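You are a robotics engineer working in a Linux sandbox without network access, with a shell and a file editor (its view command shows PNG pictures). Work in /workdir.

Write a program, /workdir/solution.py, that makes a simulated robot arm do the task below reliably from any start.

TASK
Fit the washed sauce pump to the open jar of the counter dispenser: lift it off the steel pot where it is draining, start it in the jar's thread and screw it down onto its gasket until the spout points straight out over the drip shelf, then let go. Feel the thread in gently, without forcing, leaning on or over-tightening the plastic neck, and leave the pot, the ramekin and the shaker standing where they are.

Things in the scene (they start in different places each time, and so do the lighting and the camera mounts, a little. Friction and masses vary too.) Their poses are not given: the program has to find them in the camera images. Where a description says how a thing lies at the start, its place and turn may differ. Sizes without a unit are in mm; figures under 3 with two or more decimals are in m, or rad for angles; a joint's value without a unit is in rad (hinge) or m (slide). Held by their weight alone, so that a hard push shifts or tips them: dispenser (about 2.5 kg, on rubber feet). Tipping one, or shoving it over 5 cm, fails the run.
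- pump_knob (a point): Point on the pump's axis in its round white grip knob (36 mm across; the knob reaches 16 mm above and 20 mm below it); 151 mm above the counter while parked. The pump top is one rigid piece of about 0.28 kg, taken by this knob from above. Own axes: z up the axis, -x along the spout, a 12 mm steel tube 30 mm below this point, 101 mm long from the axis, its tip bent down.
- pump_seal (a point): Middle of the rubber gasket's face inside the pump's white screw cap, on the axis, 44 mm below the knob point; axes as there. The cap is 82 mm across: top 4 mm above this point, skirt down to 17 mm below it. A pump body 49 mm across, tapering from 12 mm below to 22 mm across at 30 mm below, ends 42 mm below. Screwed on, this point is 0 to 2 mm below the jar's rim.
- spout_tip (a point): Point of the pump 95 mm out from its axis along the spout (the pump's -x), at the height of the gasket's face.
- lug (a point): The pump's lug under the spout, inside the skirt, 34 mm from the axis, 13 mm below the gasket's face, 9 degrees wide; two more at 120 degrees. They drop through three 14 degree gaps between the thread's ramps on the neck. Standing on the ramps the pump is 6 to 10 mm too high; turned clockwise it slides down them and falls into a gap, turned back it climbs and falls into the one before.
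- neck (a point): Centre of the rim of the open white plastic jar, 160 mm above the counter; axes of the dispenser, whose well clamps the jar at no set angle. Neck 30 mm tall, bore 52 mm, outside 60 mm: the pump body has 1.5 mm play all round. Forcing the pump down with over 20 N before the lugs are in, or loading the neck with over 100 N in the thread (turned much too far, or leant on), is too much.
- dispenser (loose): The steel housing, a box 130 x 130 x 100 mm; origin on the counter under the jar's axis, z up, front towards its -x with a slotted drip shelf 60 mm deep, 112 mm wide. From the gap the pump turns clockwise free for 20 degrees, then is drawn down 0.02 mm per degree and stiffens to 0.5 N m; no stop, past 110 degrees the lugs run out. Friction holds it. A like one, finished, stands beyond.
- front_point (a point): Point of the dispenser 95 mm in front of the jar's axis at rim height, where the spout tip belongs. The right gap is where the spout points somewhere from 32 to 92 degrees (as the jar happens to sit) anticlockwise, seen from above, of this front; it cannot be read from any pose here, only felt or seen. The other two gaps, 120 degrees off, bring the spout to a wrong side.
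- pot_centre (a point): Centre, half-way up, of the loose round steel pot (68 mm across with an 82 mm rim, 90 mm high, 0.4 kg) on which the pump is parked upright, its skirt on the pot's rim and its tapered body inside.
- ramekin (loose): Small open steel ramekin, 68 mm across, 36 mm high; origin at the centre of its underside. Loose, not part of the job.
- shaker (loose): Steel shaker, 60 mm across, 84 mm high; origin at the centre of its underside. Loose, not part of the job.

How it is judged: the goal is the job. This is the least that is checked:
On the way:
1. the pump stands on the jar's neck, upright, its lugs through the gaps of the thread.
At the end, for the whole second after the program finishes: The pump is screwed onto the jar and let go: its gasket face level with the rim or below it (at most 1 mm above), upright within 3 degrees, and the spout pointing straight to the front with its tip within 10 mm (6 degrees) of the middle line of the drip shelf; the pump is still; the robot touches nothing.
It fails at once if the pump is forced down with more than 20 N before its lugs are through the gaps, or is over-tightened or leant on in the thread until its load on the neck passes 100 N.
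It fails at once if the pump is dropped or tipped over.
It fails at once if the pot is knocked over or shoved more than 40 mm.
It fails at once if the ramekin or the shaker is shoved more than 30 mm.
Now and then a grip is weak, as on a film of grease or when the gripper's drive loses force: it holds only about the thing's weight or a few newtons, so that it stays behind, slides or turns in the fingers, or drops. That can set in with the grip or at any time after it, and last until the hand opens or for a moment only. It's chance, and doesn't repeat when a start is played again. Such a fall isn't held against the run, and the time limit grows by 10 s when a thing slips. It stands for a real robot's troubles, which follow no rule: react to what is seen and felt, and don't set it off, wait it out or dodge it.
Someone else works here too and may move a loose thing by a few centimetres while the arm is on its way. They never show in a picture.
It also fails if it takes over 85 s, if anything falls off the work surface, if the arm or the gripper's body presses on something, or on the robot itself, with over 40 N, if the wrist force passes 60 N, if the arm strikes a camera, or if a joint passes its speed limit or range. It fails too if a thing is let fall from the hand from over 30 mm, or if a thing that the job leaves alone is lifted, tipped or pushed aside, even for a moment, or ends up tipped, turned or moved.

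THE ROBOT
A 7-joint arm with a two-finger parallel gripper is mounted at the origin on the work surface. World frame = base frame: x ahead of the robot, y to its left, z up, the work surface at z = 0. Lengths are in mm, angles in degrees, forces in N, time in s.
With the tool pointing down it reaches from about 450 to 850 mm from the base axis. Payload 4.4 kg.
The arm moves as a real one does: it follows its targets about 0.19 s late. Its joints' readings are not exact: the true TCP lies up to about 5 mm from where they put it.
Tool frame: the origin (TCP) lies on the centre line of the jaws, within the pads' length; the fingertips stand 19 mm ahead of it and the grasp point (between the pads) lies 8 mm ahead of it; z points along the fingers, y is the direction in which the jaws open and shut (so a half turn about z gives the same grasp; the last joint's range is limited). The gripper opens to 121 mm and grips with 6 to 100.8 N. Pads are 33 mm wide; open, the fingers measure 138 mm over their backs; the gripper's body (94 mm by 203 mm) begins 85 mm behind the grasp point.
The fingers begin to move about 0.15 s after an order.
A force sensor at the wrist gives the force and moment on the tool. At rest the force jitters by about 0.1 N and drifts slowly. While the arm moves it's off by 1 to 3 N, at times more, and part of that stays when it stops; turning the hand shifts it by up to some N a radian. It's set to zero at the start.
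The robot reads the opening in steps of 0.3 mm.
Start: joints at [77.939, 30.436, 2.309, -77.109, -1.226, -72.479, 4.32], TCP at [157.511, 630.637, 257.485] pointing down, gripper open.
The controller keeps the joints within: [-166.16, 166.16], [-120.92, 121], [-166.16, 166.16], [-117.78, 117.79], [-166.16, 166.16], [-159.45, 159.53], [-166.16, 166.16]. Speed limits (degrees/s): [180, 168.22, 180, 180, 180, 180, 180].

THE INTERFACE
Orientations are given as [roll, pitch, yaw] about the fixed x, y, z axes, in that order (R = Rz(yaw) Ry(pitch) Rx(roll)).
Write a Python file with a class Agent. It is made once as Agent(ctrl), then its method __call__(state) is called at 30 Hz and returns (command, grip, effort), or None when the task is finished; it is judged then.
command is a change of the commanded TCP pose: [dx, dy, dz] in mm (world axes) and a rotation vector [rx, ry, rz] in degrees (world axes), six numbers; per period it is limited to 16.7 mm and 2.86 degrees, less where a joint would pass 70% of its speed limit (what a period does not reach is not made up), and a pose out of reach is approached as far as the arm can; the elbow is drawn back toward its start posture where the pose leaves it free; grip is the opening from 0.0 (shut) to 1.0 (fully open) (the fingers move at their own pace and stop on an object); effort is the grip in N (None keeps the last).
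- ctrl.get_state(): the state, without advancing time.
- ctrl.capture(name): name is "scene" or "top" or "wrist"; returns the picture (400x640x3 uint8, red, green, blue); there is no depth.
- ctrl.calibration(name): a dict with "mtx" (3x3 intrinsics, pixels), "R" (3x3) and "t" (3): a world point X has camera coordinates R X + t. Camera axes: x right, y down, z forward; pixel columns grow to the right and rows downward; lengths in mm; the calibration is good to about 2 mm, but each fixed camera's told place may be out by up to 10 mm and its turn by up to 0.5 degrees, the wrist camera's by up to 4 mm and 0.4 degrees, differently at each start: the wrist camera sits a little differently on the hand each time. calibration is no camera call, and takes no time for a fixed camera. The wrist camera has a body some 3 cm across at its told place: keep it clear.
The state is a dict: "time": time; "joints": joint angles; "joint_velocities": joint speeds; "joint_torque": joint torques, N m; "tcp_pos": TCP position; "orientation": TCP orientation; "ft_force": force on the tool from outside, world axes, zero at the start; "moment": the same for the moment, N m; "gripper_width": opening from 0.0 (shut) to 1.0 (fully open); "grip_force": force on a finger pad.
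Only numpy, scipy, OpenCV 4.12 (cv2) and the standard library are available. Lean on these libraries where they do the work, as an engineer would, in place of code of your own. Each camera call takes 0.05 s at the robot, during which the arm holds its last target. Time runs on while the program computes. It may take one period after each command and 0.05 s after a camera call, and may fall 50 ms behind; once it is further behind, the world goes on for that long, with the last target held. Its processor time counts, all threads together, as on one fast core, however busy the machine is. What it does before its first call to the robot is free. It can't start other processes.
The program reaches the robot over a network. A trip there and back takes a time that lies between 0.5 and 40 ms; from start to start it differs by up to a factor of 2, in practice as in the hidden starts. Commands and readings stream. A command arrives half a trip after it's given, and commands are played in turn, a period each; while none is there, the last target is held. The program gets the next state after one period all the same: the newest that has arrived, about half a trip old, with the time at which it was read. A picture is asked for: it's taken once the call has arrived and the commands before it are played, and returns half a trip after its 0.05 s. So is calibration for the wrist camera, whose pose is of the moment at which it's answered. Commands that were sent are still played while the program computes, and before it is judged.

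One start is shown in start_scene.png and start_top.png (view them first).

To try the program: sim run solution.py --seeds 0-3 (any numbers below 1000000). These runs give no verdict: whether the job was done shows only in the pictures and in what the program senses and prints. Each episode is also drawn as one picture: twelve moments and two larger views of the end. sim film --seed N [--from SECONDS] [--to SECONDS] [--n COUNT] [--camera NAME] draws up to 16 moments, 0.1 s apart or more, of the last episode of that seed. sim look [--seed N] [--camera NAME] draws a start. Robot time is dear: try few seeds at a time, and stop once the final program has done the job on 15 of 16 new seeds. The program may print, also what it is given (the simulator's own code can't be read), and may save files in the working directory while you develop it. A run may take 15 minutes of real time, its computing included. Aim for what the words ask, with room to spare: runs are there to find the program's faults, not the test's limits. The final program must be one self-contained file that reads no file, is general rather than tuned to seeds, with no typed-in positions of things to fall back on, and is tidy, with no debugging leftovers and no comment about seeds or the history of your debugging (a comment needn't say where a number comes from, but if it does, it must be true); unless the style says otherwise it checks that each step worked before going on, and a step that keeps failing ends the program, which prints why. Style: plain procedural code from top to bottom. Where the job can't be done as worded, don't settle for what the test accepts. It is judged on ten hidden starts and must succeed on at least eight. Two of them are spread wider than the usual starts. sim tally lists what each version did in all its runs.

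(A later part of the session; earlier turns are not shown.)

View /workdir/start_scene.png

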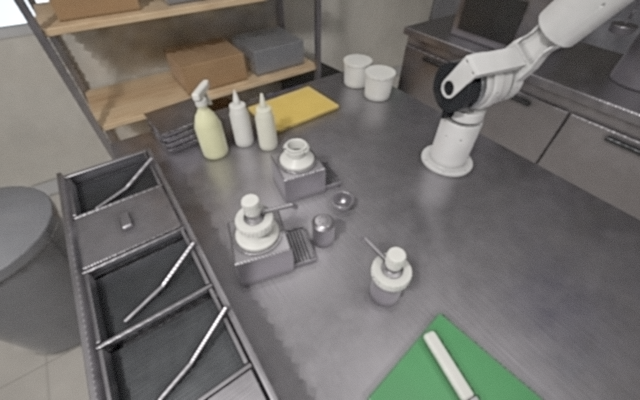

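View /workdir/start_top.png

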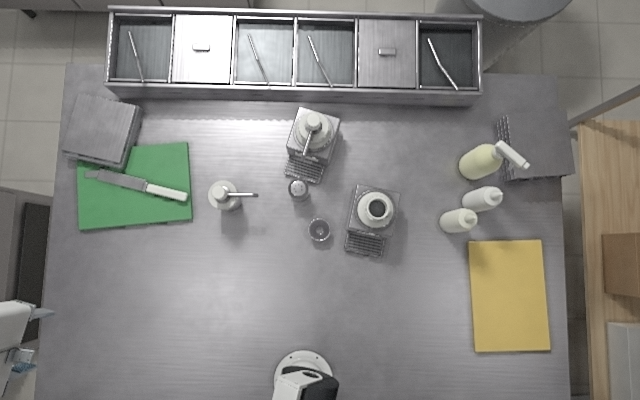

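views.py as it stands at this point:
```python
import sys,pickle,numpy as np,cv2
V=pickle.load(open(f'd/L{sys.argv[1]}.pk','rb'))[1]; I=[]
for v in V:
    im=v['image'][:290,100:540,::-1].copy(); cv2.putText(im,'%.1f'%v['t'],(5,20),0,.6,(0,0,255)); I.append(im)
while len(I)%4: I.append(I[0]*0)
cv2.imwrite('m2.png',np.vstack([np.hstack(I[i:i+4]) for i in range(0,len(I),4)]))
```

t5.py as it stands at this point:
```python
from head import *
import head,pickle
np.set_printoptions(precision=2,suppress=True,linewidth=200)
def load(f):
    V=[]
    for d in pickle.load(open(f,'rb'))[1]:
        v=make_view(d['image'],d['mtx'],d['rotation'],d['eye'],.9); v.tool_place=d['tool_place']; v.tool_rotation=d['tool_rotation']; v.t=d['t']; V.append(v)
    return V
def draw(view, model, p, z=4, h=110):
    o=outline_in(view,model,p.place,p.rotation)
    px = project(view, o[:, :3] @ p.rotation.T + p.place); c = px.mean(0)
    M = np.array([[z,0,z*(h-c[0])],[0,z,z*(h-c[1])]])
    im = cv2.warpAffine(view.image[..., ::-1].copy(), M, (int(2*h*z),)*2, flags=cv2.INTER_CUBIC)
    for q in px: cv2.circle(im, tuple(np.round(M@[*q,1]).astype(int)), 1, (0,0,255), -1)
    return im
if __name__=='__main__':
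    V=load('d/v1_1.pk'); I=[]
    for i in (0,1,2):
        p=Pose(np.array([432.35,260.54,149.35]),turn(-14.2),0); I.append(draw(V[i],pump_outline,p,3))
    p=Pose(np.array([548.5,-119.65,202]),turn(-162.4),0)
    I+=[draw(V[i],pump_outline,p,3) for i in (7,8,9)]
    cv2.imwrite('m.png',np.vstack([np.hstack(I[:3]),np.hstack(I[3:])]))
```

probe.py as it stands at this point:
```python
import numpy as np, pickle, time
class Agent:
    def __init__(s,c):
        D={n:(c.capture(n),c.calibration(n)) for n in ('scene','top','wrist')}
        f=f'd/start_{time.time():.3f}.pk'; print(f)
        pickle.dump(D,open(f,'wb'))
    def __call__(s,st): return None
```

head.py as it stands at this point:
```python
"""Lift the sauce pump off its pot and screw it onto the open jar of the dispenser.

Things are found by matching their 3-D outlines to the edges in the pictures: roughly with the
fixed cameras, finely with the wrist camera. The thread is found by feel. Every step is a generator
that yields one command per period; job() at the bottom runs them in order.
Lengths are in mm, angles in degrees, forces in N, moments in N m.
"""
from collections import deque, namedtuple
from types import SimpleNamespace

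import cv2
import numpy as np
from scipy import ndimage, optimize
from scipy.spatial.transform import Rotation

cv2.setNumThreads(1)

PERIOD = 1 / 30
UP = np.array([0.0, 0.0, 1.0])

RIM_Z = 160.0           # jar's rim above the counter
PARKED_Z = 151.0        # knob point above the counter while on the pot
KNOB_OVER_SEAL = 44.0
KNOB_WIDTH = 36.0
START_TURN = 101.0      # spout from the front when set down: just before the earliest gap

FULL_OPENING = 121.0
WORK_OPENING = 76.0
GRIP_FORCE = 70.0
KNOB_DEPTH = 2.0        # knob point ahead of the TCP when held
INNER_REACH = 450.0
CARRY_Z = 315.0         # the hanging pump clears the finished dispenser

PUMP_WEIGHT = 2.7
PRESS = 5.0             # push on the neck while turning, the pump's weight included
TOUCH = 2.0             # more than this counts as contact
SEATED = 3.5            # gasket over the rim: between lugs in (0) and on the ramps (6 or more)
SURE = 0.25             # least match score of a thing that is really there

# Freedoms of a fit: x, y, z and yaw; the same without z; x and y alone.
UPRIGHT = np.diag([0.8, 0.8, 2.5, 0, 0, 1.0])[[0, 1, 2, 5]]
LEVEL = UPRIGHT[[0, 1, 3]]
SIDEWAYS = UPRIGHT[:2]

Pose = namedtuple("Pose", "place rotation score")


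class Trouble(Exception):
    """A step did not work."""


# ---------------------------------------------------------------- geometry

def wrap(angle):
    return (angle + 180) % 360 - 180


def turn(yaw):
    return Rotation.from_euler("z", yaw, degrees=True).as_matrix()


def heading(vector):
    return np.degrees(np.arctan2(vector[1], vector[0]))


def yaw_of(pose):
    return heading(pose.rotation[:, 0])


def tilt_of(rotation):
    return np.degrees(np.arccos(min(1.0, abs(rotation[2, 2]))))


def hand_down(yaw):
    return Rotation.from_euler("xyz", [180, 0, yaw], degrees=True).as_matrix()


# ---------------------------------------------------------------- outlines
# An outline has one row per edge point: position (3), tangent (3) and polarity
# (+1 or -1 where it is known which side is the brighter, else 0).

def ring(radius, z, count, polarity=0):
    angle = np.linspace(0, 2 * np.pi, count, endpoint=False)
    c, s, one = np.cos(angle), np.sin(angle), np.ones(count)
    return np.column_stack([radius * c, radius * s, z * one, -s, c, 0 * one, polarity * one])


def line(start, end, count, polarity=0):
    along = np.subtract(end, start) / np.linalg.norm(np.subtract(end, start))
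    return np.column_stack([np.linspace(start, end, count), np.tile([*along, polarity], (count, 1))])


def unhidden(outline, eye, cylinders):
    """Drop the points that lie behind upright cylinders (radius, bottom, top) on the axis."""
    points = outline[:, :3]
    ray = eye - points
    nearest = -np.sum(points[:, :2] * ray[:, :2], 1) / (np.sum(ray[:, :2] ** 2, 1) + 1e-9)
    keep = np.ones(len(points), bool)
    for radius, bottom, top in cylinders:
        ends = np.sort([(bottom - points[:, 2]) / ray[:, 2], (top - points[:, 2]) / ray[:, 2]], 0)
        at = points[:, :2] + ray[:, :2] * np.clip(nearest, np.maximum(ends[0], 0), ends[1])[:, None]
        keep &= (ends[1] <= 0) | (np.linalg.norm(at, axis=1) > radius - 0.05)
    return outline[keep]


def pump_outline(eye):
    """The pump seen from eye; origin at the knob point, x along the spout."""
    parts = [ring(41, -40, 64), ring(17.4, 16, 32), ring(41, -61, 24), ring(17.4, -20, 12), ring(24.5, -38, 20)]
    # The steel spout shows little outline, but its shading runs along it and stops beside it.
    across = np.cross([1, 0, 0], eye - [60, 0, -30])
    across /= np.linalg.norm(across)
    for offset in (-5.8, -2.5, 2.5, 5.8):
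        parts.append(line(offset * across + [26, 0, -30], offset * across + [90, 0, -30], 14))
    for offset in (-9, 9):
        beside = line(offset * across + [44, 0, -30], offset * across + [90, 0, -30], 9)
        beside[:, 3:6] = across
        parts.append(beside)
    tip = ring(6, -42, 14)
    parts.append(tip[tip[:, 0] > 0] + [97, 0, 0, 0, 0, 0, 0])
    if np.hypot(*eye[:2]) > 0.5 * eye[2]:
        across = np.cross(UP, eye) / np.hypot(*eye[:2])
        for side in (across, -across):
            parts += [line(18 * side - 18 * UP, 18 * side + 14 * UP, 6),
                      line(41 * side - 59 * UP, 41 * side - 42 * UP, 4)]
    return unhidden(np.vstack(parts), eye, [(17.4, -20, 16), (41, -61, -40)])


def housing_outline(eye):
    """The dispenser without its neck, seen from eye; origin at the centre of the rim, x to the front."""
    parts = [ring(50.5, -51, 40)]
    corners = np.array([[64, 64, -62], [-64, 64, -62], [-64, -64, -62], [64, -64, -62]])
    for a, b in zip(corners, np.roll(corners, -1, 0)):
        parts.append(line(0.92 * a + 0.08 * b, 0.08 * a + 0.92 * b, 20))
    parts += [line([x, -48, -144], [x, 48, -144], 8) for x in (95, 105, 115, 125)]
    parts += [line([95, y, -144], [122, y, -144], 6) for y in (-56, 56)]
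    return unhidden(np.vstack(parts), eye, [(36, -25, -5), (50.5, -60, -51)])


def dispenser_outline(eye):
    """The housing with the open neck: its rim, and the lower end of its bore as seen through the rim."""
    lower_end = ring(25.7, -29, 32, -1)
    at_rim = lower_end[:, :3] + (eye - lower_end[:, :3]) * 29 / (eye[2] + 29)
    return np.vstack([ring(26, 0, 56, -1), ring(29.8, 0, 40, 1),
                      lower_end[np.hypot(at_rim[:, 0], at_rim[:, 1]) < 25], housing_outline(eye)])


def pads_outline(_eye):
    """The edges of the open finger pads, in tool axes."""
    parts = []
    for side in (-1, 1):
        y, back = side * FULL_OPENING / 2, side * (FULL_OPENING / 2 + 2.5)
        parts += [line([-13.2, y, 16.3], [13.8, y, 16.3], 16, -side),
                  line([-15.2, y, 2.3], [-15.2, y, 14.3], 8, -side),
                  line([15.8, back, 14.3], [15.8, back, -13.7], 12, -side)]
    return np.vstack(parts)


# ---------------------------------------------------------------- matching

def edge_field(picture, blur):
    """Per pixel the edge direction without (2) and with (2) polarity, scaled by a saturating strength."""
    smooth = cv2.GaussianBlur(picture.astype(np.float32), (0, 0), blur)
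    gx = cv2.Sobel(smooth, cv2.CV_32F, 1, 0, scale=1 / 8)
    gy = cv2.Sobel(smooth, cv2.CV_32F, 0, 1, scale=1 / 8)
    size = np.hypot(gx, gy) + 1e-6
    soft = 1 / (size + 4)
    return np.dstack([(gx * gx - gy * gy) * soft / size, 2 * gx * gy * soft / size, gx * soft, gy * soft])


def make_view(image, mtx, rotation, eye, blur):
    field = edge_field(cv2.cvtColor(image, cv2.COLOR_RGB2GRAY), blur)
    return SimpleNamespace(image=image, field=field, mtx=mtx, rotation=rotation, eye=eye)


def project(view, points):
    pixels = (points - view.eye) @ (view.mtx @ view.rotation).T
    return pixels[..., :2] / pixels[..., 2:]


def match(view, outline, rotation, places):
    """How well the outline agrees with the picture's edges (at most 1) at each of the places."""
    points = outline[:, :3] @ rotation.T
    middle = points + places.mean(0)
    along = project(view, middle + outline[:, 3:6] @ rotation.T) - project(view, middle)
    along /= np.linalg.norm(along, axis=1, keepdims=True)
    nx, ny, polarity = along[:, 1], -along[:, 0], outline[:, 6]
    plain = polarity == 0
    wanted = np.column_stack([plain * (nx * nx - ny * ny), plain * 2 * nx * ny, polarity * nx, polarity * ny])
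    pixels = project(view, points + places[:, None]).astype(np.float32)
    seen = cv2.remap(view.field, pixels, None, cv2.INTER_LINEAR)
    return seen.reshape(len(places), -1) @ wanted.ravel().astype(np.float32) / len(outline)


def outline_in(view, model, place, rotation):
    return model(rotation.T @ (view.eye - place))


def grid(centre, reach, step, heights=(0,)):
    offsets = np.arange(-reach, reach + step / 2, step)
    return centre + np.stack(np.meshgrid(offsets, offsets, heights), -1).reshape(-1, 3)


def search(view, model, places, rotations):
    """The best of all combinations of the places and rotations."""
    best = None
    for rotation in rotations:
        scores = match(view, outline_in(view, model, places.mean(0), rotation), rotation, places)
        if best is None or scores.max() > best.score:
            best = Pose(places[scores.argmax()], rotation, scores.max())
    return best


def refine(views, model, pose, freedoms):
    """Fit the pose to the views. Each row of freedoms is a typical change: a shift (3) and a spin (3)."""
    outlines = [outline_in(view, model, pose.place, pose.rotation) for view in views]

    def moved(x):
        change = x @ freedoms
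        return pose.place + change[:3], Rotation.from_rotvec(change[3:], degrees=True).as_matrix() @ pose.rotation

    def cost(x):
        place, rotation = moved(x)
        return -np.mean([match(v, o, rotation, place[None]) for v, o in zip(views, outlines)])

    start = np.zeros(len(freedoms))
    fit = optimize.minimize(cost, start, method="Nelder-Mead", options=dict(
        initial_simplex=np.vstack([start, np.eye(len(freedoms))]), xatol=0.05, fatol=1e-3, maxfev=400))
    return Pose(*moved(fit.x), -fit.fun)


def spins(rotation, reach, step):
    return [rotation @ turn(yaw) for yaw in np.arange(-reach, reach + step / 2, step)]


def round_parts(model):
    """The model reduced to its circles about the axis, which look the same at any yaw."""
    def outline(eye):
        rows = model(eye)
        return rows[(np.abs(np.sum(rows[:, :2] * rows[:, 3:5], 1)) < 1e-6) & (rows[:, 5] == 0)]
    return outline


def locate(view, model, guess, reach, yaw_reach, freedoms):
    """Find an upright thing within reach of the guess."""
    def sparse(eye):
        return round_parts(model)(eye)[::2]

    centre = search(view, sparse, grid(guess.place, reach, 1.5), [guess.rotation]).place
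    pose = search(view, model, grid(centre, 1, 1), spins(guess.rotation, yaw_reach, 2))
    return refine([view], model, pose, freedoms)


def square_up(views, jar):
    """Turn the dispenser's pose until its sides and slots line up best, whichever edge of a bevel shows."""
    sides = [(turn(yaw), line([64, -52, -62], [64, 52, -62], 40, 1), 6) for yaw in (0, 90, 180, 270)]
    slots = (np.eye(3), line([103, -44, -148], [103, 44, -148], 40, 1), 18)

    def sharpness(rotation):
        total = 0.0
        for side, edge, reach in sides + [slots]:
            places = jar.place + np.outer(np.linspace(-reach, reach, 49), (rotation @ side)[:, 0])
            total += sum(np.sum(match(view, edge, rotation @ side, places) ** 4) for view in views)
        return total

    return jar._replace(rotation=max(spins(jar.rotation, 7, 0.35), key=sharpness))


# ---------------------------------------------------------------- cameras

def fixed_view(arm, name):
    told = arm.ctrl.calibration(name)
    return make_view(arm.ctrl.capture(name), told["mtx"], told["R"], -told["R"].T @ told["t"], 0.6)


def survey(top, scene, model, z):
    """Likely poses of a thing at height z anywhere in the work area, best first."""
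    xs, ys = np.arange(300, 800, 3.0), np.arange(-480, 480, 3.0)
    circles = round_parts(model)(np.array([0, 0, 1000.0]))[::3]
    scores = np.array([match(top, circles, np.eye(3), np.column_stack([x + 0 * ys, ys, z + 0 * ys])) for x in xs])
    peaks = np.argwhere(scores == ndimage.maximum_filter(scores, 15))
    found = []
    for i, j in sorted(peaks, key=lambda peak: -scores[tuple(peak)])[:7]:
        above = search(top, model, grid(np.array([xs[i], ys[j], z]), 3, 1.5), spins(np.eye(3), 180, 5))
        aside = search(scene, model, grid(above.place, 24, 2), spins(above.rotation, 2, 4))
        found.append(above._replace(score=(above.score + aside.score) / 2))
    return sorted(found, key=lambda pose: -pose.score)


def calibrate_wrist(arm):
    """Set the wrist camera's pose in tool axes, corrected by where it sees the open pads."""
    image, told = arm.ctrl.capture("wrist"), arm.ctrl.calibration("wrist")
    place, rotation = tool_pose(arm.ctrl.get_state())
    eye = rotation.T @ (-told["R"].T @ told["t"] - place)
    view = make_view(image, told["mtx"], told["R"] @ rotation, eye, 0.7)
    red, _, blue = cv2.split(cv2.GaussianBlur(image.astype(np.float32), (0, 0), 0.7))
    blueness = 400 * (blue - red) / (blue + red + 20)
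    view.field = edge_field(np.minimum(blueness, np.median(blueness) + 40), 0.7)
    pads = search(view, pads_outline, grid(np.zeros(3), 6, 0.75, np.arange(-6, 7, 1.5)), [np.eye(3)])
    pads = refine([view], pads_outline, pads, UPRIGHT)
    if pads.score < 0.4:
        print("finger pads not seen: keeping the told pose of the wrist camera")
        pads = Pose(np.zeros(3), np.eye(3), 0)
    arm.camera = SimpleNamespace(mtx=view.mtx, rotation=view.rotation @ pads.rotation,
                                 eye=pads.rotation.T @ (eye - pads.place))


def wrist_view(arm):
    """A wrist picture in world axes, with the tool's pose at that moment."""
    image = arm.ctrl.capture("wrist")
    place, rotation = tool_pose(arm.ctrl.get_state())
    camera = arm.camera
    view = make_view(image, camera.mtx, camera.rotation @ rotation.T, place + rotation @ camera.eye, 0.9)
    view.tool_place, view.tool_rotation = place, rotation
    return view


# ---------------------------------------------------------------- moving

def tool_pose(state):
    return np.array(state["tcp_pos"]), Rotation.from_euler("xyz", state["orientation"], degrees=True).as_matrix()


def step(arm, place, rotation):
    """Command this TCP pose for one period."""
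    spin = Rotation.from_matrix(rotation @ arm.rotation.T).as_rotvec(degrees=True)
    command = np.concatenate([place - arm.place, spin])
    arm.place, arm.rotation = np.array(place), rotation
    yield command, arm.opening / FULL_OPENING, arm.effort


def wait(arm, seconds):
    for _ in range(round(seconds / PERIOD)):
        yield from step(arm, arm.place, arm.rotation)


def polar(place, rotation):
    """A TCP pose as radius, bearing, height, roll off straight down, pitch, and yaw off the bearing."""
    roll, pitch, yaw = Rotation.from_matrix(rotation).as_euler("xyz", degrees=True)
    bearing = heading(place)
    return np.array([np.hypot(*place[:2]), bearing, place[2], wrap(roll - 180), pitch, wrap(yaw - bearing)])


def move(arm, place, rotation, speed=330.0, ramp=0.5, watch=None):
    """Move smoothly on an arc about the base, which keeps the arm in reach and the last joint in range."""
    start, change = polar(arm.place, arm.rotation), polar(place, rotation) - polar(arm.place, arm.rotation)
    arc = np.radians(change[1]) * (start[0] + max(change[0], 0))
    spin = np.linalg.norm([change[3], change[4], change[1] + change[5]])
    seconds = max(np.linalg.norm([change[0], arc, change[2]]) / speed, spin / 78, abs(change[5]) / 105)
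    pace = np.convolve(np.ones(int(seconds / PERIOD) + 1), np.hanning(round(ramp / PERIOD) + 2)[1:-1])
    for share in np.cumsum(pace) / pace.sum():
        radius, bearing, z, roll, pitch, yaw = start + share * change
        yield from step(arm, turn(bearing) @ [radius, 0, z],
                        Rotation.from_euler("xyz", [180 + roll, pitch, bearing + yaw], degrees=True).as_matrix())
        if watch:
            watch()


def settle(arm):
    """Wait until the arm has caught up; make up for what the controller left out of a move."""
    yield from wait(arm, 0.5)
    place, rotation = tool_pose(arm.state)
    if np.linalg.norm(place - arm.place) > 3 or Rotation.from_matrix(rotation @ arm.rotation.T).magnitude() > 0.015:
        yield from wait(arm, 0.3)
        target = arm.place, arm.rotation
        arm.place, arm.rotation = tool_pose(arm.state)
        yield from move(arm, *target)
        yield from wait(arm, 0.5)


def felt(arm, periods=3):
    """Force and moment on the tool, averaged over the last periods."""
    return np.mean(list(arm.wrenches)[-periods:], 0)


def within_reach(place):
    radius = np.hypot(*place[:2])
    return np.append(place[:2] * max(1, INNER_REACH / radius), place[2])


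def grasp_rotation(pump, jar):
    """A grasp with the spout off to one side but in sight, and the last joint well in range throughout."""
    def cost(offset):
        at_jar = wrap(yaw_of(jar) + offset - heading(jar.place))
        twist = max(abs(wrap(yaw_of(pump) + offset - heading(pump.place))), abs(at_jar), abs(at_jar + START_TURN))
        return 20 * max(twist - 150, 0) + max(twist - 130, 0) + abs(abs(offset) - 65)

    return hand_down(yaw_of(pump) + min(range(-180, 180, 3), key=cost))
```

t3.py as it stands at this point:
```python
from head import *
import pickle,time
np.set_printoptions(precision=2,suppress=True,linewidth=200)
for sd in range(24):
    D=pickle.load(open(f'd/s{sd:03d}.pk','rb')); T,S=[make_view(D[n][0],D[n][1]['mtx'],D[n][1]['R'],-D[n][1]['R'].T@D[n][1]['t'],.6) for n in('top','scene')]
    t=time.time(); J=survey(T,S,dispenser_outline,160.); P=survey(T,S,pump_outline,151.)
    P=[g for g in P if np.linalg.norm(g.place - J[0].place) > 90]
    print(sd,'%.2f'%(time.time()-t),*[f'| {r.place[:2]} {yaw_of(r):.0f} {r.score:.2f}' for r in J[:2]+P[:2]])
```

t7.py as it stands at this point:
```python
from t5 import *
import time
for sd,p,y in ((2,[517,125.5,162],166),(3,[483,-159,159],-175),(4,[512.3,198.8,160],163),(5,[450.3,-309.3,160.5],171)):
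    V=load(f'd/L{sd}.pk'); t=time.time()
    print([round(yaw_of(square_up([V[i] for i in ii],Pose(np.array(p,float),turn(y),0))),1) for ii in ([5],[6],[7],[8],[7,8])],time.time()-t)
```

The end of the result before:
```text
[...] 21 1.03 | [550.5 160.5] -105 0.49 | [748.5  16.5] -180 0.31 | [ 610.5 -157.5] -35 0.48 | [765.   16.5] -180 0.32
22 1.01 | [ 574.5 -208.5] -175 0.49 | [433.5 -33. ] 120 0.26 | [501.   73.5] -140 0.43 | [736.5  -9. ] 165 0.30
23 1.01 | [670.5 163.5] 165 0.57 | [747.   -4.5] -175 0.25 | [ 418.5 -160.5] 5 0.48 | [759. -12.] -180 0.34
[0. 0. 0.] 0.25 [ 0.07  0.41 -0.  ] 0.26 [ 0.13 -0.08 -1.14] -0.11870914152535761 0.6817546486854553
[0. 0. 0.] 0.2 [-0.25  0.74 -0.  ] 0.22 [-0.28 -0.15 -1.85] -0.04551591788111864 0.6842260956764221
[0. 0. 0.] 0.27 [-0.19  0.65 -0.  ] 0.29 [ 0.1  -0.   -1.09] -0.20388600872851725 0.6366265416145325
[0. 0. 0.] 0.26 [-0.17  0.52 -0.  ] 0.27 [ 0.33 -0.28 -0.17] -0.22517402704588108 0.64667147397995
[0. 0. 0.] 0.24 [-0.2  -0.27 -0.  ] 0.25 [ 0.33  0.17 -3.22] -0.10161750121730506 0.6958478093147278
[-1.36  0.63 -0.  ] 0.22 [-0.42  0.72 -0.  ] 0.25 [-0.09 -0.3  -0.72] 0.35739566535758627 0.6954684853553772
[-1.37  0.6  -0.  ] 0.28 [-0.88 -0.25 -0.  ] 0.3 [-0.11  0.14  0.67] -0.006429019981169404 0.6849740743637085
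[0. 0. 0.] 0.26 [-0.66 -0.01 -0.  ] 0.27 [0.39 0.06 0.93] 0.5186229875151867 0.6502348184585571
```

```bash
cd /workdir; python3 views.py 12; cp o.txt o_v3.txt; sed -i "s|f=f'd/start_{time.time():.3f}.pk'|f='d/start_%.4f.pk'%abs(D['top'][1]['t'][0])|" probe.py; sim run probe.py --seeds 24-63 > o.txt; python3 - <<'E'
import re,os
for s,f in re.findall(r'seed (\d+): ran.*?(d/start_\S+)',open('o.txt').read(),re.S): os.rename(f,f'd/s{int(s):03d}.pk')
import pickle,cv2,numpy as np
I=[pickle.load(open(f'd/s{i:03d}.pk','rb'))['top'][0][85:290,150:540,::-1] for i in range(24,64)]
cv2.imwrite('m.png',np.vstack([np.hstack(I[i:i+5]) for i in range(0,40,5)]))
E
```

View /workdir/m.png

View /workdir/m2.png

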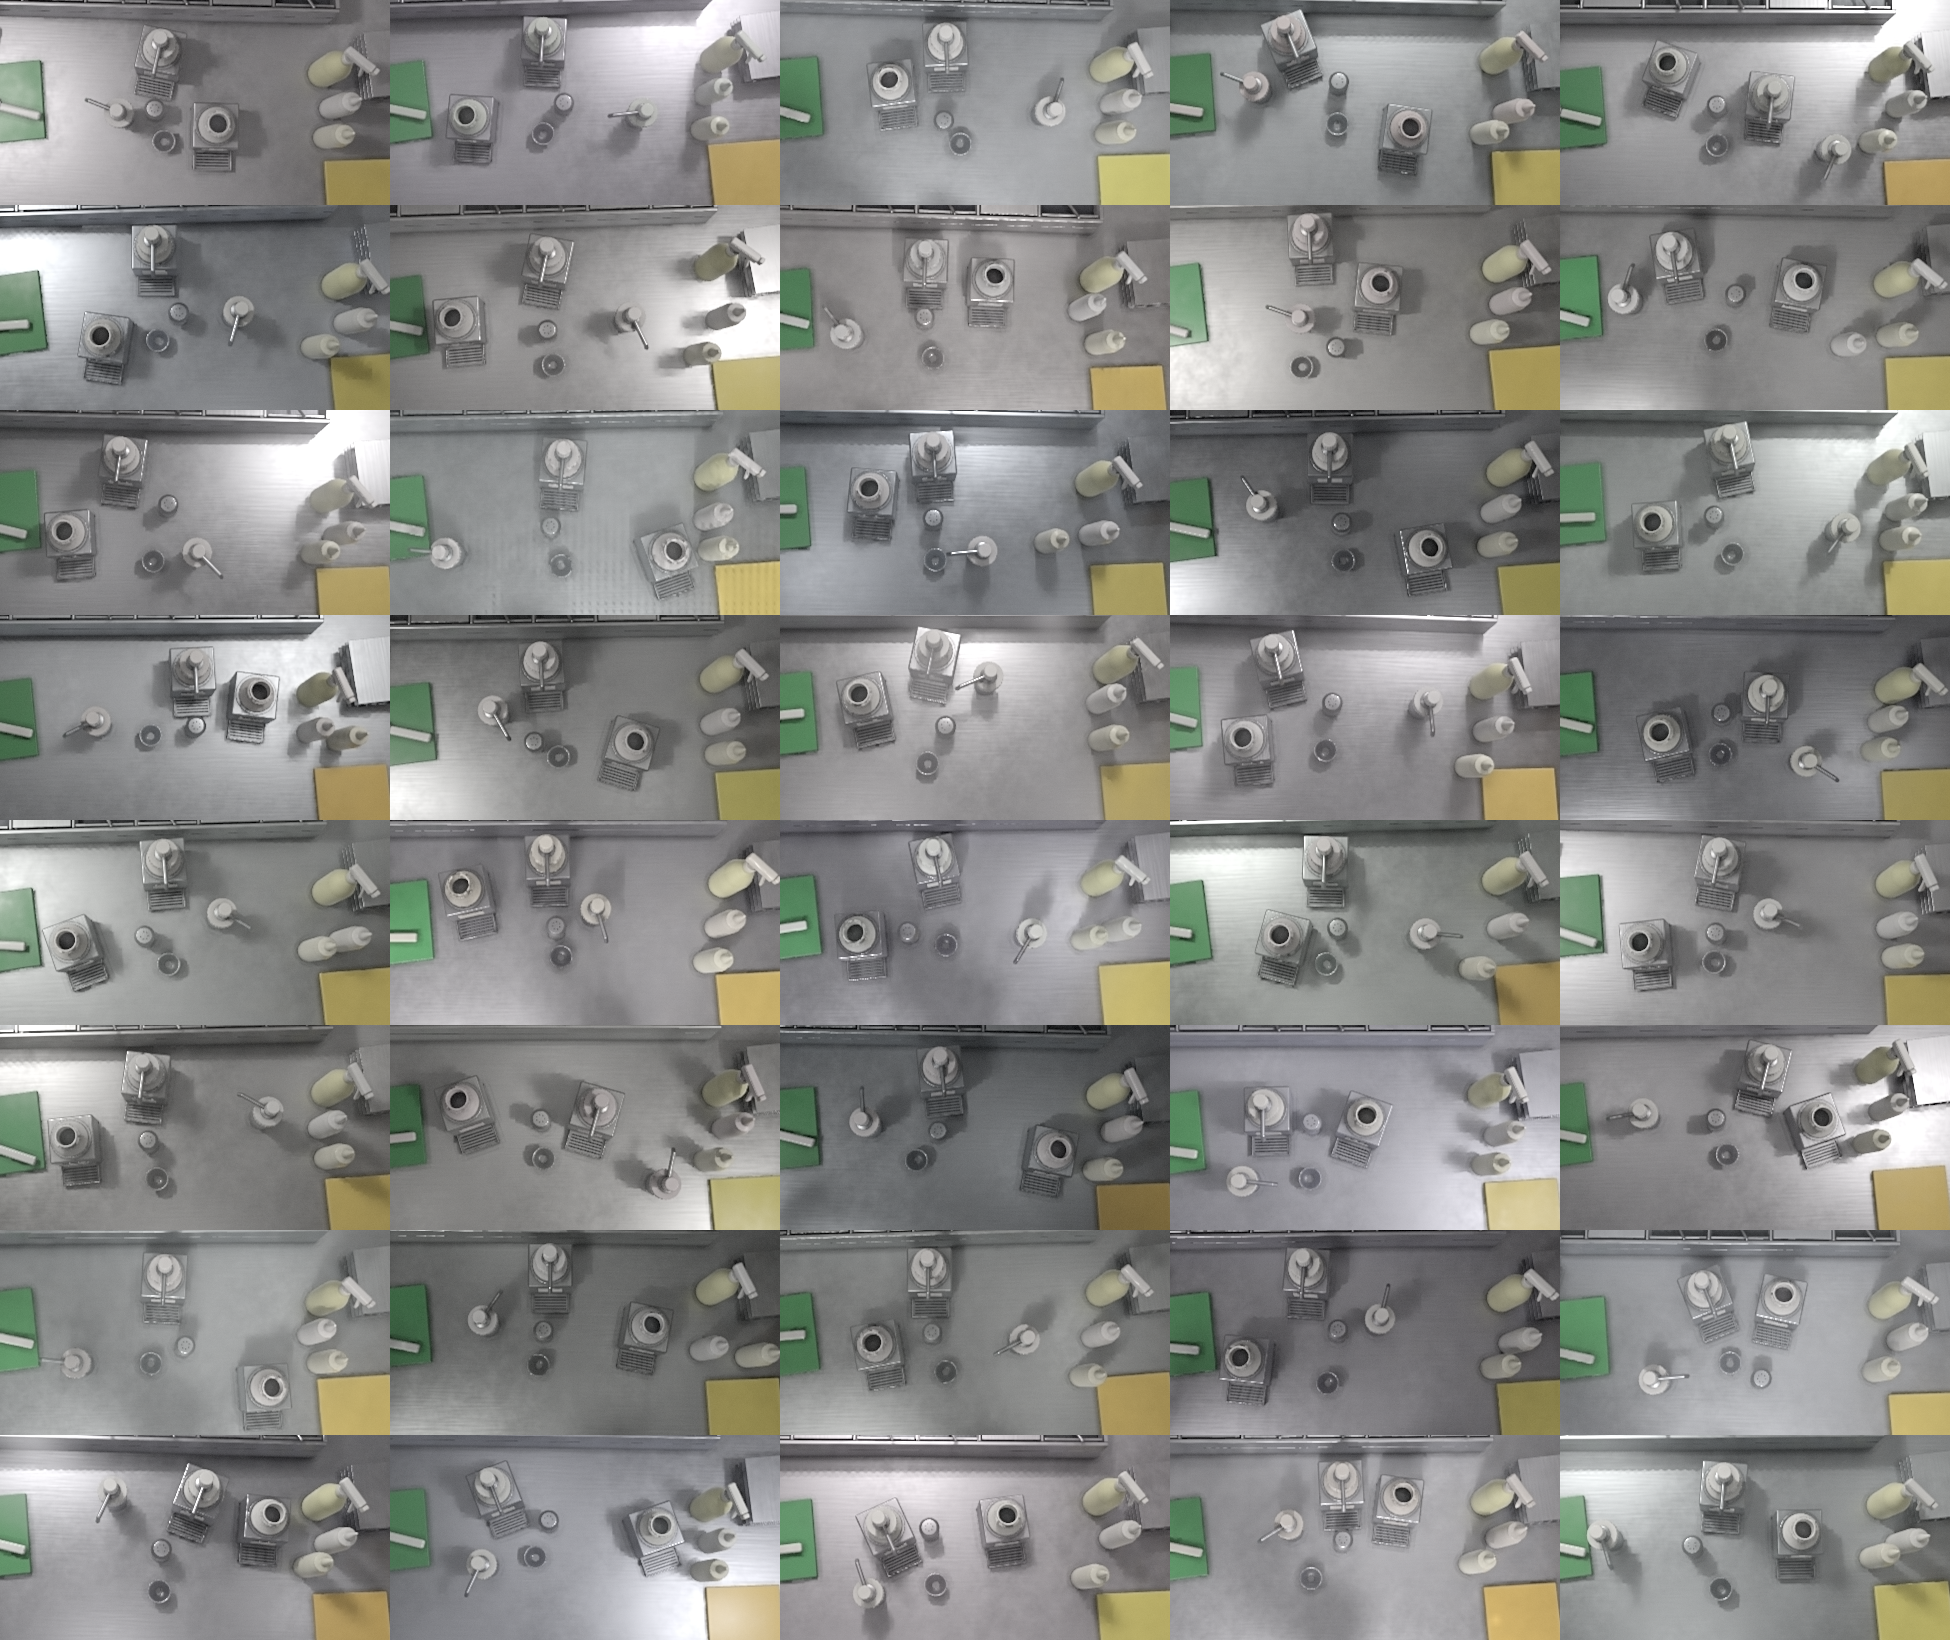

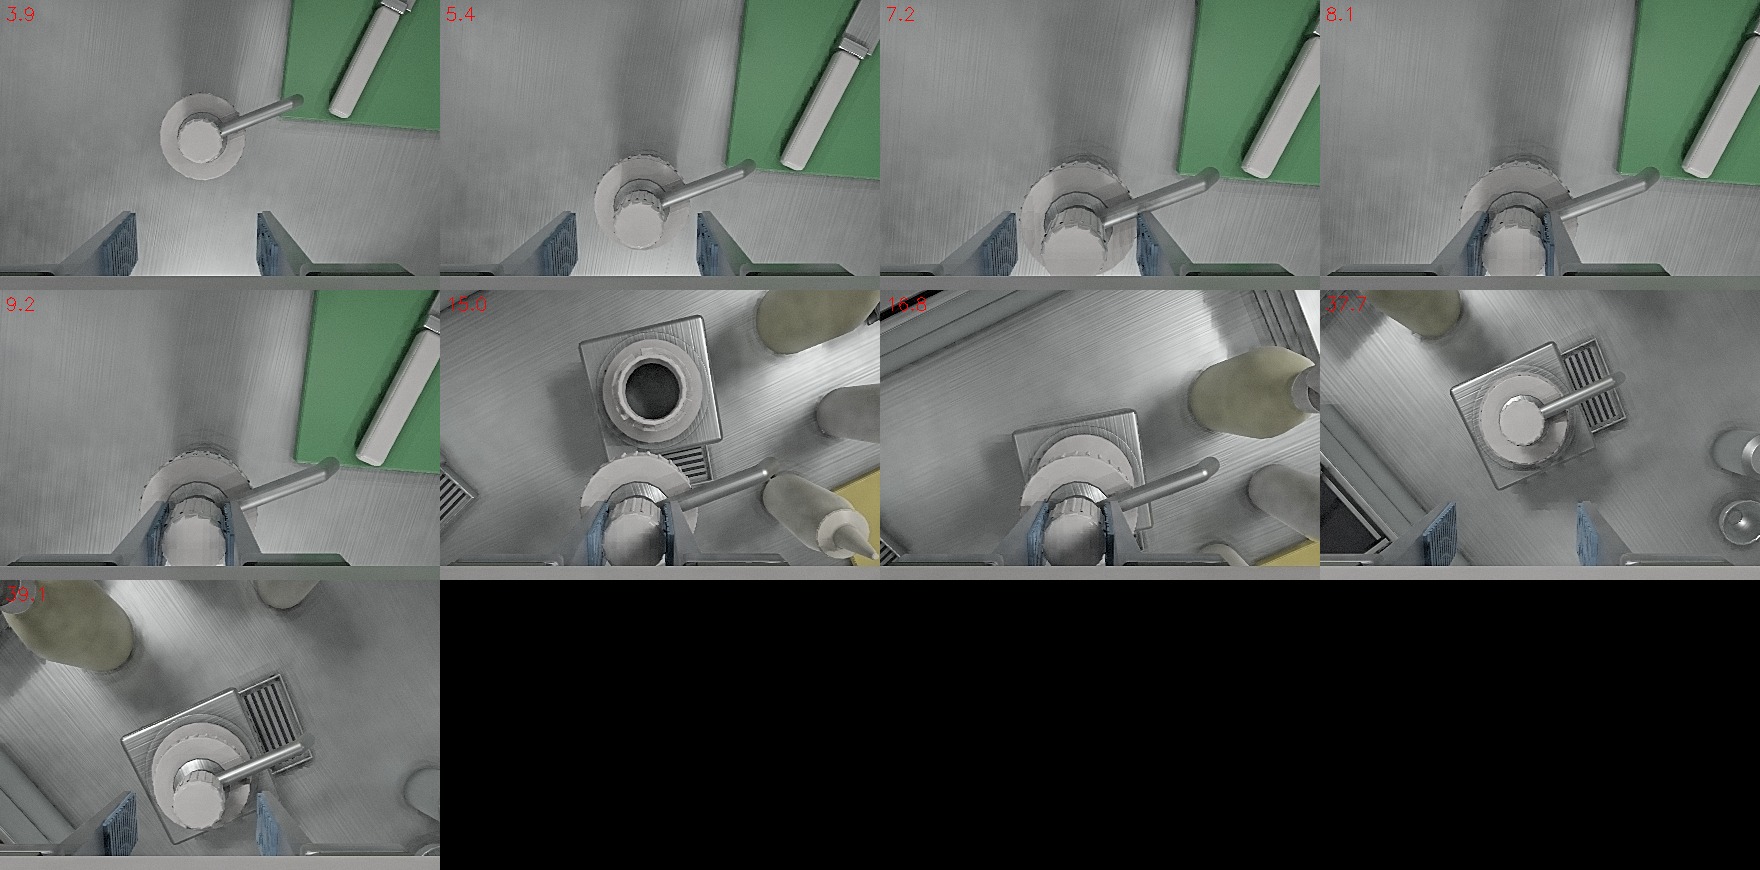

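```bash
cd /workdir; python3 - <<'E'
s=open('head.py').read()
s=s.replace('''def calibrate_wrist''','''def face_shelf(views, jar):
    """Of the four sides of the square housing, make the one with the slotted shelf the front."""
    slots = np.vstack([line([x, -42, -145], [x, 42, -145], 10) for x in np.arange(84, 122, 1.5)])
    scores = {yaw: sum(match(view, slots, jar.rotation @ turn(yaw), jar.place[None])[0] for view in views)
              for yaw in (0, 90, 180, 270)}
    DBGS(scores)
    return jar._replace(rotation=jar.rotation @ turn(max(scores, key=scores.get)))


def calibrate_wrist''')
open('head.py','w').write(s)
E
cat > t3.py <<'E'
from head import *
import pickle,time,head
np.set_printoptions(precision=2,suppress=True,linewidth=200)
head.DBGS=lambda s: print(np.sort(list(s.values()))[::-1],end=' ')
for sd in range(64):
    D=pickle.load(open(f'd/s{sd:03d}.pk','rb')); T,S=[make_view(D[n][0],D[n][1]['mtx'],D[n][1]['R'],-D[n][1]['R'].T@D[n][1]['t'],.6) for n in('top','scene')]
    t=time.time(); J=survey(T,S,dispenser_outline,160.); P=survey(T,S,pump_outline,151.)
    J[0]=face_shelf([T],J[0])
    P=[g for g in P if np.linalg.norm(g.place - J[0].place) > 90]
    print(sd,*[f'| {r.place[:2]} {yaw_of(r)%360:.0f} {r.score:.2f}' for r in J[:2]+P[:2]])
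E
python3 t3.py
```

```text
[0.37 0.26 0.15 0.01] 0 | [546. 213.] 160 0.58 | [742.5   6. ] 180 0.29 | [ 570.  -157.5] 150 0.49 | [760.5   7.5] 180 0.30
[0.35 0.24 0.05 0.05] 1 | [ 540.  -103.5] 195 0.52 | [705. 162.] 195 0.31 | [423.  274.5] 350 0.39 | [721.5 168. ] 190 0.36
[ 0.41  0.24  0.16 -0.04] 2 | [525.  130.5] 165 0.56 | [454.5  -7.5] 60 0.27 | [ 535.5 -277.5] 65 0.50 | [760.5 -21. ] 190 0.32
[0.32 0.13 0.04 0.03] 3 | [ 498. -183.] 185 0.51 | [753.  -6.] 185 0.29 | [609.  136.5] 150 0.44 | [765.    1.5] 180 0.36
[0.37 0.27 0.1  0.01] 4 | [504. 201.] 160 0.58 | [720.   16.5] 195 0.32 | [ 549. -306.] 25 0.49 | [736.5  18. ] 195 0.37
[ 0.35  0.15  0.08 -0.02] 5 | [ 448.5 -301.5] 170 0.48 | [744.  -13.5] 180 0.30 | [480. 186.] 340 0.48 | [762.  -13.5] 180 0.32
[0.28 0.18 0.16 0.06] 6 | [528. 201.] 175 0.54 | [727.5  36. ] 355 0.29 | [ 499.5 -202.5] 330 0.46 | [744.  39.] 175 0.29
[0.33 0.21 0.18 0.18] 7 | [ 603. -141.] 170 0.53 | [712.5  24. ] 180 0.32 | [618.  166.5] 200 0.41 | [729.   25.5] 180 0.33
[0.43 0.12 0.04 0.04] 8 | [492. 243.] 190 0.51 | [709.5 -34.5] 170 0.26 | [ 466.5 -283.5] 65 0.37 | [726.  -34.5] 170 0.30
[ 0.46  0.09 -0.   -0.03] 9 | [ 498.  -199.5] 190 0.49 | [ 718.5 -120. ] 165 0.30 | [490.5  79.5] 255 0.45 | [ 736.5 -124.5] 165 0.30
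[0.21 0.09 0.07 0.01] 10 | [525. 153.] 165 0.57 | [730.5 -24. ] 350 0.30 | [ 495. -363.] 160 0.49 | [745.5 -24. ] 170 0.33
[0.39 0.16 0.1  0.09] 11 | [585. 192.] 160 0.55 | [703.5 -58.5] 170 0.29 | [ 498.  -277.5] 110 0.42 | [720. -60.] 170 0.31
[0.45 0.2  0.07 0.06] 12 | [ 630. -318.] 165 0.45 | [463.5 -18. ] 215 0.27 | [379.5 312. ] 35 0.49 | [732.  51.] 200 0.34
[0.37 0.12 0.09 0.05] 13 | [ 564.  -202.5] 170 0.47 | [753.   3.] 175 0.26 | [541.5 253.5] 20 0.45 | [766.5  13.5] 180 0.31
[0.39 0.25 0.16 0.08] 14 | [ 480. -273.] 195 0.49 | [703.5 -18. ] 165 0.27 | [469.5 259.5] 35 0.49 | [721.5 -24. ] 160 0.31
[0.36 0.3  0.3  0.08] 15 | [502.5 174. ] 160 0.53 | [738. 138.] 180 0.26 | [ 511.5 -321. ] 140 0.43 | [753.  139.5] 180 0.36
[0.45 0.18 0.06 0.06] 16 | [ 427.5 -327. ] 175 0.41 | [741.   0.] 180 0.29 | [534.  87.] 230 0.51 | [757.5   3. ] 180 0.40
[0.34 0.15 0.07 0.07] 17 | [603. 189.] 175 0.59 | [730.5  27. ] 180 0.30 | [ 505.5 -265.5] 275 0.53 | [750.  27.] 180 0.32
[ 0.38  0.17  0.13 -0.  ] 18 | [ 636. -150.] 165 0.49 | [750.   13.5] 180 0.32 | [423. 168.] 280 0.51 | [765.  15.] 180 0.40
[ 0.4   0.18  0.15 -0.01] 19 | [ 537. -264.] 165 0.47 | [739.5  36. ] 190 0.30 | [574.5 294. ] 105 0.51 | [754.5  39. ] 190 0.33
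[0.46 0.2  0.06 0.02] 20 | [ 577.5 -213. ] 180 0.51 | [703.5 -21. ] 185 0.28 | [469.5 135. ] 305 0.51 | [718.5 -19.5] 190 0.33
[ 0.33  0.28  0.19 -0.08] 21 | [550.5 160.5] 165 0.49 | [748.5  16.5] 180 0.31 | [ 610.5 -157.5] 325 0.48 | [765.   16.5] 180 0.32
[0.34 0.12 0.11 0.05] 22 | [ 574.5 -208.5] 185 0.49 | [433.5 -33. ] 120 0.26 | [501.   73.5] 220 0.43 | [736.5  -9. ] 165 0.30
[ 0.4   0.19  0.11 -0.15] 23 | [670.5 163.5] 165 0.57 | [747.   -4.5] 185 0.25 | [ 418.5 -160.5] 5 0.48 | [759. -12.] 180 0.34
[ 0.47  0.11  0.01 -0.02] 24 | [ 496.5 -135. ] 180 0.50 | [445.5   7.5] 290 0.26 | [520.5 135. ] 70 0.41 | [723.  24.] 170 0.32
[ 0.27  0.12  0.08 -0.02] 25 | [499.5 211.5] 175 0.55 | [723.    7.5] 355 0.28 | [739.5   0. ] 175 0.36 | [ 502.5 -271.5] 95 0.36
[ 0.27  0.09 -0.   -0.04] 26 | [597. 138.] 190 0.57 | [712.5 -13.5] 5 0.33 | [ 523.5 -309. ] 345 0.47 | [727.5 -13.5] 185 0.40
[0.28 0.1  0.08 0.01] 27 | [ 480. -219.] 175 0.47 | [739.5 133.5] 15 0.23 | [588.  214.5] 70 0.47 | [753. 132.] 205 0.36
[0.39 0.29 0.22 0.11] 28 | [675. 159.] 160 0.54 | [ 595.5 -127.5] 175 0.26 | [ 445.5 -309. ] 160 0.40 | [ 603. -132.] 175 0.32
[0.29 0.1  0.08 0.  ] 29 | [483. 162.] 170 0.48 | [739.5  15. ] 180 0.31 | [ 546. -210.] 160 0.47 | [750.  24.] 180 0.34
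[0.48 0.38 0.13 0.02] 30 | [535.5 238.5] 185 0.51 | [705.   -4.5] 170 0.28 | [ 532.5 -240. ] 200 0.37 | [720.  -13.5] 170 0.34
[0.34 0.24 0.15 0.01] 31 | [ 669.  -172.5] 180 0.51 | [721.5  18. ] 180 0.28 | [504. 237.] 40 0.46 | [738.   22.5] 180 0.32
[0.34 0.13 0.1  0.03] 32 | [ 597. -138.] 175 0.53 | [753.  39.] 175 0.27 | [513.  81.] 65 0.38 | [765.   52.5] 180 0.32
[0.29 0.21 0.11 0.11] 33 | [ 610.5 -220.5] 170 0.51 | [690.  130.5] 190 0.31 | [559.5 270. ] 345 0.50 | [705. 138.] 190 0.36
[0.36 0.11 0.09 0.03] 34 | [496.5 240. ] 185 0.56 | [421.5   0. ] 240 0.25 | [ 448.5 -121.5] 225 0.49 | [733.5 100.5] 175 0.36
[0.39 0.19 0.1  0.09] 35 | [ 453.  -331.5] 200 0.45 | [712.5 -45. ] 175 0.30 | [457.5 280.5] 85 0.54 | [729.  -46.5] 175 0.34
[0.29 0.14 0.11 0.09] 36 | [609.  157.5] 175 0.55 | [723.  -10.5] 185 0.31 | [ 447. -150.] 95 0.50 | [736.5 -10.5] 185 0.34
[0.4  0.11 0.04 0.02] 37 | [ 471. -255.] 190 0.50 | [741.   6.] 180 0.29 | [598.5 198. ] 35 0.49 | [760.5   6. ] 180 0.31
[ 0.36  0.02  0.01 -0.01] 38 | [511.5 192. ] 185 0.57 | [742.5  -3. ] 195 0.27 | [ 510. -336.] 145 0.38 | [754.5 -10.5] 195 0.33
[0.42 0.33 0.27 0.25] 39 | [ 624. -297.] 170 0.47 | [ 708.  -109.5] 185 0.26 | [550.5 159. ] 115 0.43 | [ 717. -120.] 185 0.33
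[ 0.37  0.14  0.06 -0.01] 40 | [ 484.5 -226.5] 165 0.46 | [714.   22.5] 185 0.30 | [579.  157.5] 210 0.48 | [730.5  22.5] 180 0.39
[0.38 0.18 0.15 0.12] 41 | [594.  208.5] 195 0.57 | [726.    7.5] 170 0.32 | [ 651. -141.] 115 0.44 | [742.5  10.5] 170 0.32
[ 0.33  0.22  0.05 -0.01] 42 | [483. 201.] 185 0.55 | [723. 135.] 195 0.27 | [ 601.5 -303. ] 190 0.39 | [738.  133.5] 195 0.37
[ 0.38  0.18  0.13 -0.06] 43 | [504.  148.5] 195 0.58 | [ 616.5 -133.5] 175 0.30 | [ 435. -246.] 230 0.56 | [ 628.5 -141. ] 175 0.33
[0.43 0.37 0.26 0.17] 44 | [523.5 240. ] 200 0.50 | [757.5 -33. ] 10 0.27 | [ 594.  -184.5] 265 0.49 | [769.5 -27. ] 180 0.33
[0.34 0.32 0.22 0.08] 45 | [655.5 235.5] 100 0.54 | [753.   3.] 180 0.30 | [ 600.  -130.5] 200 0.52 | [769.5   4.5] 180 0.34
[0.28 0.24 0.08 0.05] 46 | [508.5 214.5] 95 0.49 | [723.    1.5] 195 0.30 | [ 505.5 -268.5] 150 0.42 | [738.   3.] 190 0.33
[0.38 0.09 0.05 0.01] 47 | [520.5 136.5] 165 0.50 | [439.5  13.5] 45 0.27 | [ 517.5 -258. ] 265 0.51 | [756.  12.] 175 0.30
[ 0.43  0.18  0.04 -0.02] 48 | [492.  205.5] 190 0.48 | [742.5  -4.5] 170 0.27 | [ 579.  -136.5] 250 0.52 | [751.5   1.5] 170 0.33
[0.52 0.28 0.22 0.19] 49 | [540.  247.5] 95 0.48 | [720.  27.] 170 0.28 | [ 598.5 -303. ] 60 0.44 | [733.5  37.5] 170 0.30
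[0.45 0.16 0.08 0.07] 50 | [613.5 214.5] 200 0.51 | [ 604.5 -150. ] 165 0.27 | [ 391.5 -337.5] 350 0.35 | [ 609.  -163.5] 165 0.31
[0.31 0.15 0.09 0.02] 51 | [ 505.5 -319.5] 170 0.45 | [738.    1.5] 185 0.29 | [580.5 210. ] 5 0.49 | [754.5   1.5] 185 0.29
[0.45 0.12 0.11 0.03] 52 | [ 598.5 -130.5] 160 0.52 | [627. 144.] 180 0.30 | [424.5 208.5] 270 0.52 | [636.  151.5] 180 0.33
[ 0.41  0.13  0.09 -0.05] 53 | [ 556.5 -310.5] 195 0.44 | [ 721.5 -166.5] 340 0.28 | [580.5 172.5] 90 0.42 | [ 729.  -178.5] 165 0.38
[0.37 0.21 0.07 0.04] 54 | [ 399.  -316.5] 185 0.49 | [718.5 -30. ] 355 0.30 | [471.  217.5] 80 0.40 | [733.5 -31.5] 175 0.34
[0.33 0.11 0.04 0.02] 55 | [ 549.  -286.5] 170 0.46 | [726.  -6.] 180 0.31 | [565.5 183. ] 330 0.49 | [744.  -6.] 180 0.32
[0.42 0.13 0.06 0.01] 56 | [529.5 157.5] 190 0.56 | [742.5   0. ] 180 0.31 | [ 531. -264.] 115 0.48 | [757.5   3. ] 180 0.35
[0.31 0.25 0.18 0.01] 57 | [489. 246.] 175 0.56 | [741.  75.] 175 0.32 | [ 595.5 -129. ] 345 0.53 | [759.  78.] 175 0.34
[0.27 0.11 0.08 0.01] 58 | [ 679.5 -165. ] 170 0.51 | [697.5  52.5] 200 0.30 | [444.  184.5] 275 0.48 | [712.5  57. ] 200 0.38
[0.38 0.11 0.1  0.03] 59 | [ 622.5 -334.5] 175 0.51 | [ 696. -156.] 160 0.28 | [687. 102.] 160 0.41 | [ 711. -153.] 160 0.33
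[0.45 0.31 0.23 0.09] 60 | [ 586.5 -319.5] 200 0.47 | [693. 144.] 200 0.31 | [475.5 169.5] 155 0.51 | [708. 153.] 205 0.35
[0.35 0.13 0.1  0.  ] 61 | [ 624. -204.] 185 0.48 | [600.  136.5] 205 0.28 | [415.5 174. ] 20 0.45 | [613.5 141. ] 205 0.34
[0.32 0.18 0.09 0.02] 62 | [ 654. -225.] 170 0.46 | [705. -57.] 0 0.30 | [582.   91.5] 120 0.48 | [718.5 -58.5] 180 0.36
[0.33 0.09 0.05 0.04] 63 | [ 556.5 -262.5] 180 0.46 | [696. -57.] 175 0.29 | [553.5 280.5] 195 0.41 | [711.  -52.5] 175 0.32
```

```bash
cd /workdir; python3 - <<'E'
s=open('head.py').read()
a=s.index('def face_shelf'); b=s.index('def calibrate_wrist'); s=s[:a]+s[b:]
s=s.replace('''def square_up''','''def face_shelf(view, jar):
    """Of the four sides of the square housing, make the one with the slotted shelf the front."""
    slots = np.vstack([line([x, -40, -145], [x, 40, -145], 12, (-1) ** i) for i, x in enumerate(87 + 4.5 * np.arange(6))])

    def stripes(rotation):
        return np.abs(match(view, slots, rotation, jar.place + np.outer(np.arange(-3, 3.1, 0.5), rotation[:, 0]))).max()

    DBGS([max(stripes(r) for r in spins(jar.rotation @ turn(y), 4, 2)) for y in (0,90,180,270)])
    rotations = [r for yaw in (0, 90, 180, 270) for r in spins(jar.rotation @ turn(yaw), 4, 2)]
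    return jar._replace(rotation=max(rotations, key=stripes))


def square_up''')
open('head.py','w').write(s)
E
cat > t3.py <<'E'
from t5 import *
import pickle,time,head
head.DBGS=lambda s: print(np.sort(s)[::-1],end=' ')
for sd in range(64):
    D=pickle.load(open(f'd/s{sd:03d}.pk','rb')); T,S=[make_view(D[n][0],D[n][1]['mtx'],D[n][1]['R'],-D[n][1]['R'].T@D[n][1]['t'],.6) for n in('top','scene')]
    J=survey(T,S,dispenser_outline,160.)
    print(sd,round(yaw_of(face_shelf(T,J[0]))%360),end='\n' if sd%3==2 else ' | ')
print()
for sd,(a,b,p) in zip(range(6,14),pickle.load(open('d/H.pk','rb'))):
    print(round(yaw_of(face_shelf(load(f'd/L{sd}.pk')[7],p))-yaw_of(p)))
E
python3 t3.py
```

```text
[0.53 0.1  0.03 0.03] 0 160 | [0.49 0.06 0.04 0.01] 1 197 | [0.56 0.09 0.07 0.03] 2 163
[0.45 0.06 0.04 0.03] 3 183 | [0.53 0.09 0.06 0.01] 4 162 | [0.52 0.06 0.05 0.04] 5 170
[0.49 0.08 0.04 0.03] 6 175 | [0.46 0.07 0.05 0.04] 7 170 | [0.54 0.11 0.06 0.03] 8 192
[0.55 0.06 0.05 0.04] 9 190 | [0.3  0.07 0.05 0.01] 10 165 | [0.5  0.05 0.04 0.02] 11 162
[0.58 0.15 0.1  0.04] 12 167 | [0.5  0.09 0.05 0.05] 13 170 | [0.42 0.1  0.03 0.02] 14 195
[0.44 0.08 0.04 0.04] 15 162 | [0.61 0.11 0.06 0.06] 16 173 | [0.47 0.07 0.06 0.03] 17 175
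[0.53 0.08 0.08 0.01] 18 163 | [0.59 0.13 0.09 0.04] 19 163 | [0.5  0.09 0.04 0.03] 20 180
[0.4  0.11 0.07 0.06] 21 163 | [0.47 0.07 0.04 0.04] 22 185 | [0.44 0.11 0.07 0.03] 23 165
[0.55 0.05 0.05 0.04] 24 180 | [0.45 0.08 0.05 0.02] 25 175 | [0.44 0.07 0.06 0.03] 26 188
[0.44 0.08 0.05 0.03] 27 173 | [0.51 0.13 0.11 0.05] 28 162 | [0.42 0.08 0.05 0.02] 29 172
[0.56 0.12 0.06 0.05] 30 183 | [0.46 0.09 0.08 0.05] 31 178 | [0.53 0.07 0.04 0.03] 32 173
[0.51 0.07 0.04 0.02] 33 170 | [0.43 0.1  0.07 0.04] 34 185 | [0.56 0.09 0.05 0.02] 35 198
[0.43 0.09 0.05 0.03] 36 177 | [0.56 0.07 0.05 0.02] 37 188 | [0.45 0.07 0.05 0.03] 38 185
[0.43 0.17 0.15 0.1 ] 39 172 | [0.52 0.07 0.05 0.04] 40 163 | [0.43 0.11 0.06 0.05] 41 193
[0.48 0.08 0.06 0.04] 42 187 | [0.48 0.07 0.04 0.02] 43 193 | [0.46 0.1  0.08 0.03] 44 198
[0.42 0.13 0.06 0.04] 45 192 | [0.34 0.13 0.04 0.04] 46 185 | [0.46 0.09 0.07 0.03] 47 165
[0.52 0.09 0.08 0.05] 48 188 | [0.37 0.31 0.04 0.03] 49 185 | [0.54 0.1  0.06 0.05] 50 198
[0.49 0.07 0.06 0.04] 51 168 | [0.57 0.09 0.02 0.02] 52 160 | [0.56 0.11 0.05 0.03] 53 197
[0.51 0.09 0.05 0.02] 54 183 | [0.47 0.07 0.07 0.06] 55 168 | [0.49 0.08 0.03 0.03] 56 190
[0.49 0.11 0.03 0.02] 57 173 | [0.48 0.05 0.04 0.03] 58 168 | [0.47 0.09 0.08 0.06] 59 175
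[0.58 0.09 0.04 0.03] 60 200 | [0.46 0.08 0.05 0.04] 61 189 | [0.49 0.1  0.07 0.05] 62 172
[0.44 0.06 0.04 0.04] 63 180 | 
[0.72 0.11 0.07 0.06] 0
[0.63 0.12 0.08 0.03] 0
[0.7  0.06 0.05 0.04] 0
[0.86 0.05 0.05 0.03] 0
[0.68 0.06 0.06 0.04] 0
[0.7  0.07 0.04 0.03] 0
[0.71 0.18 0.07 0.05] 0
[0.7  0.06 0.05 0.05] 0
```

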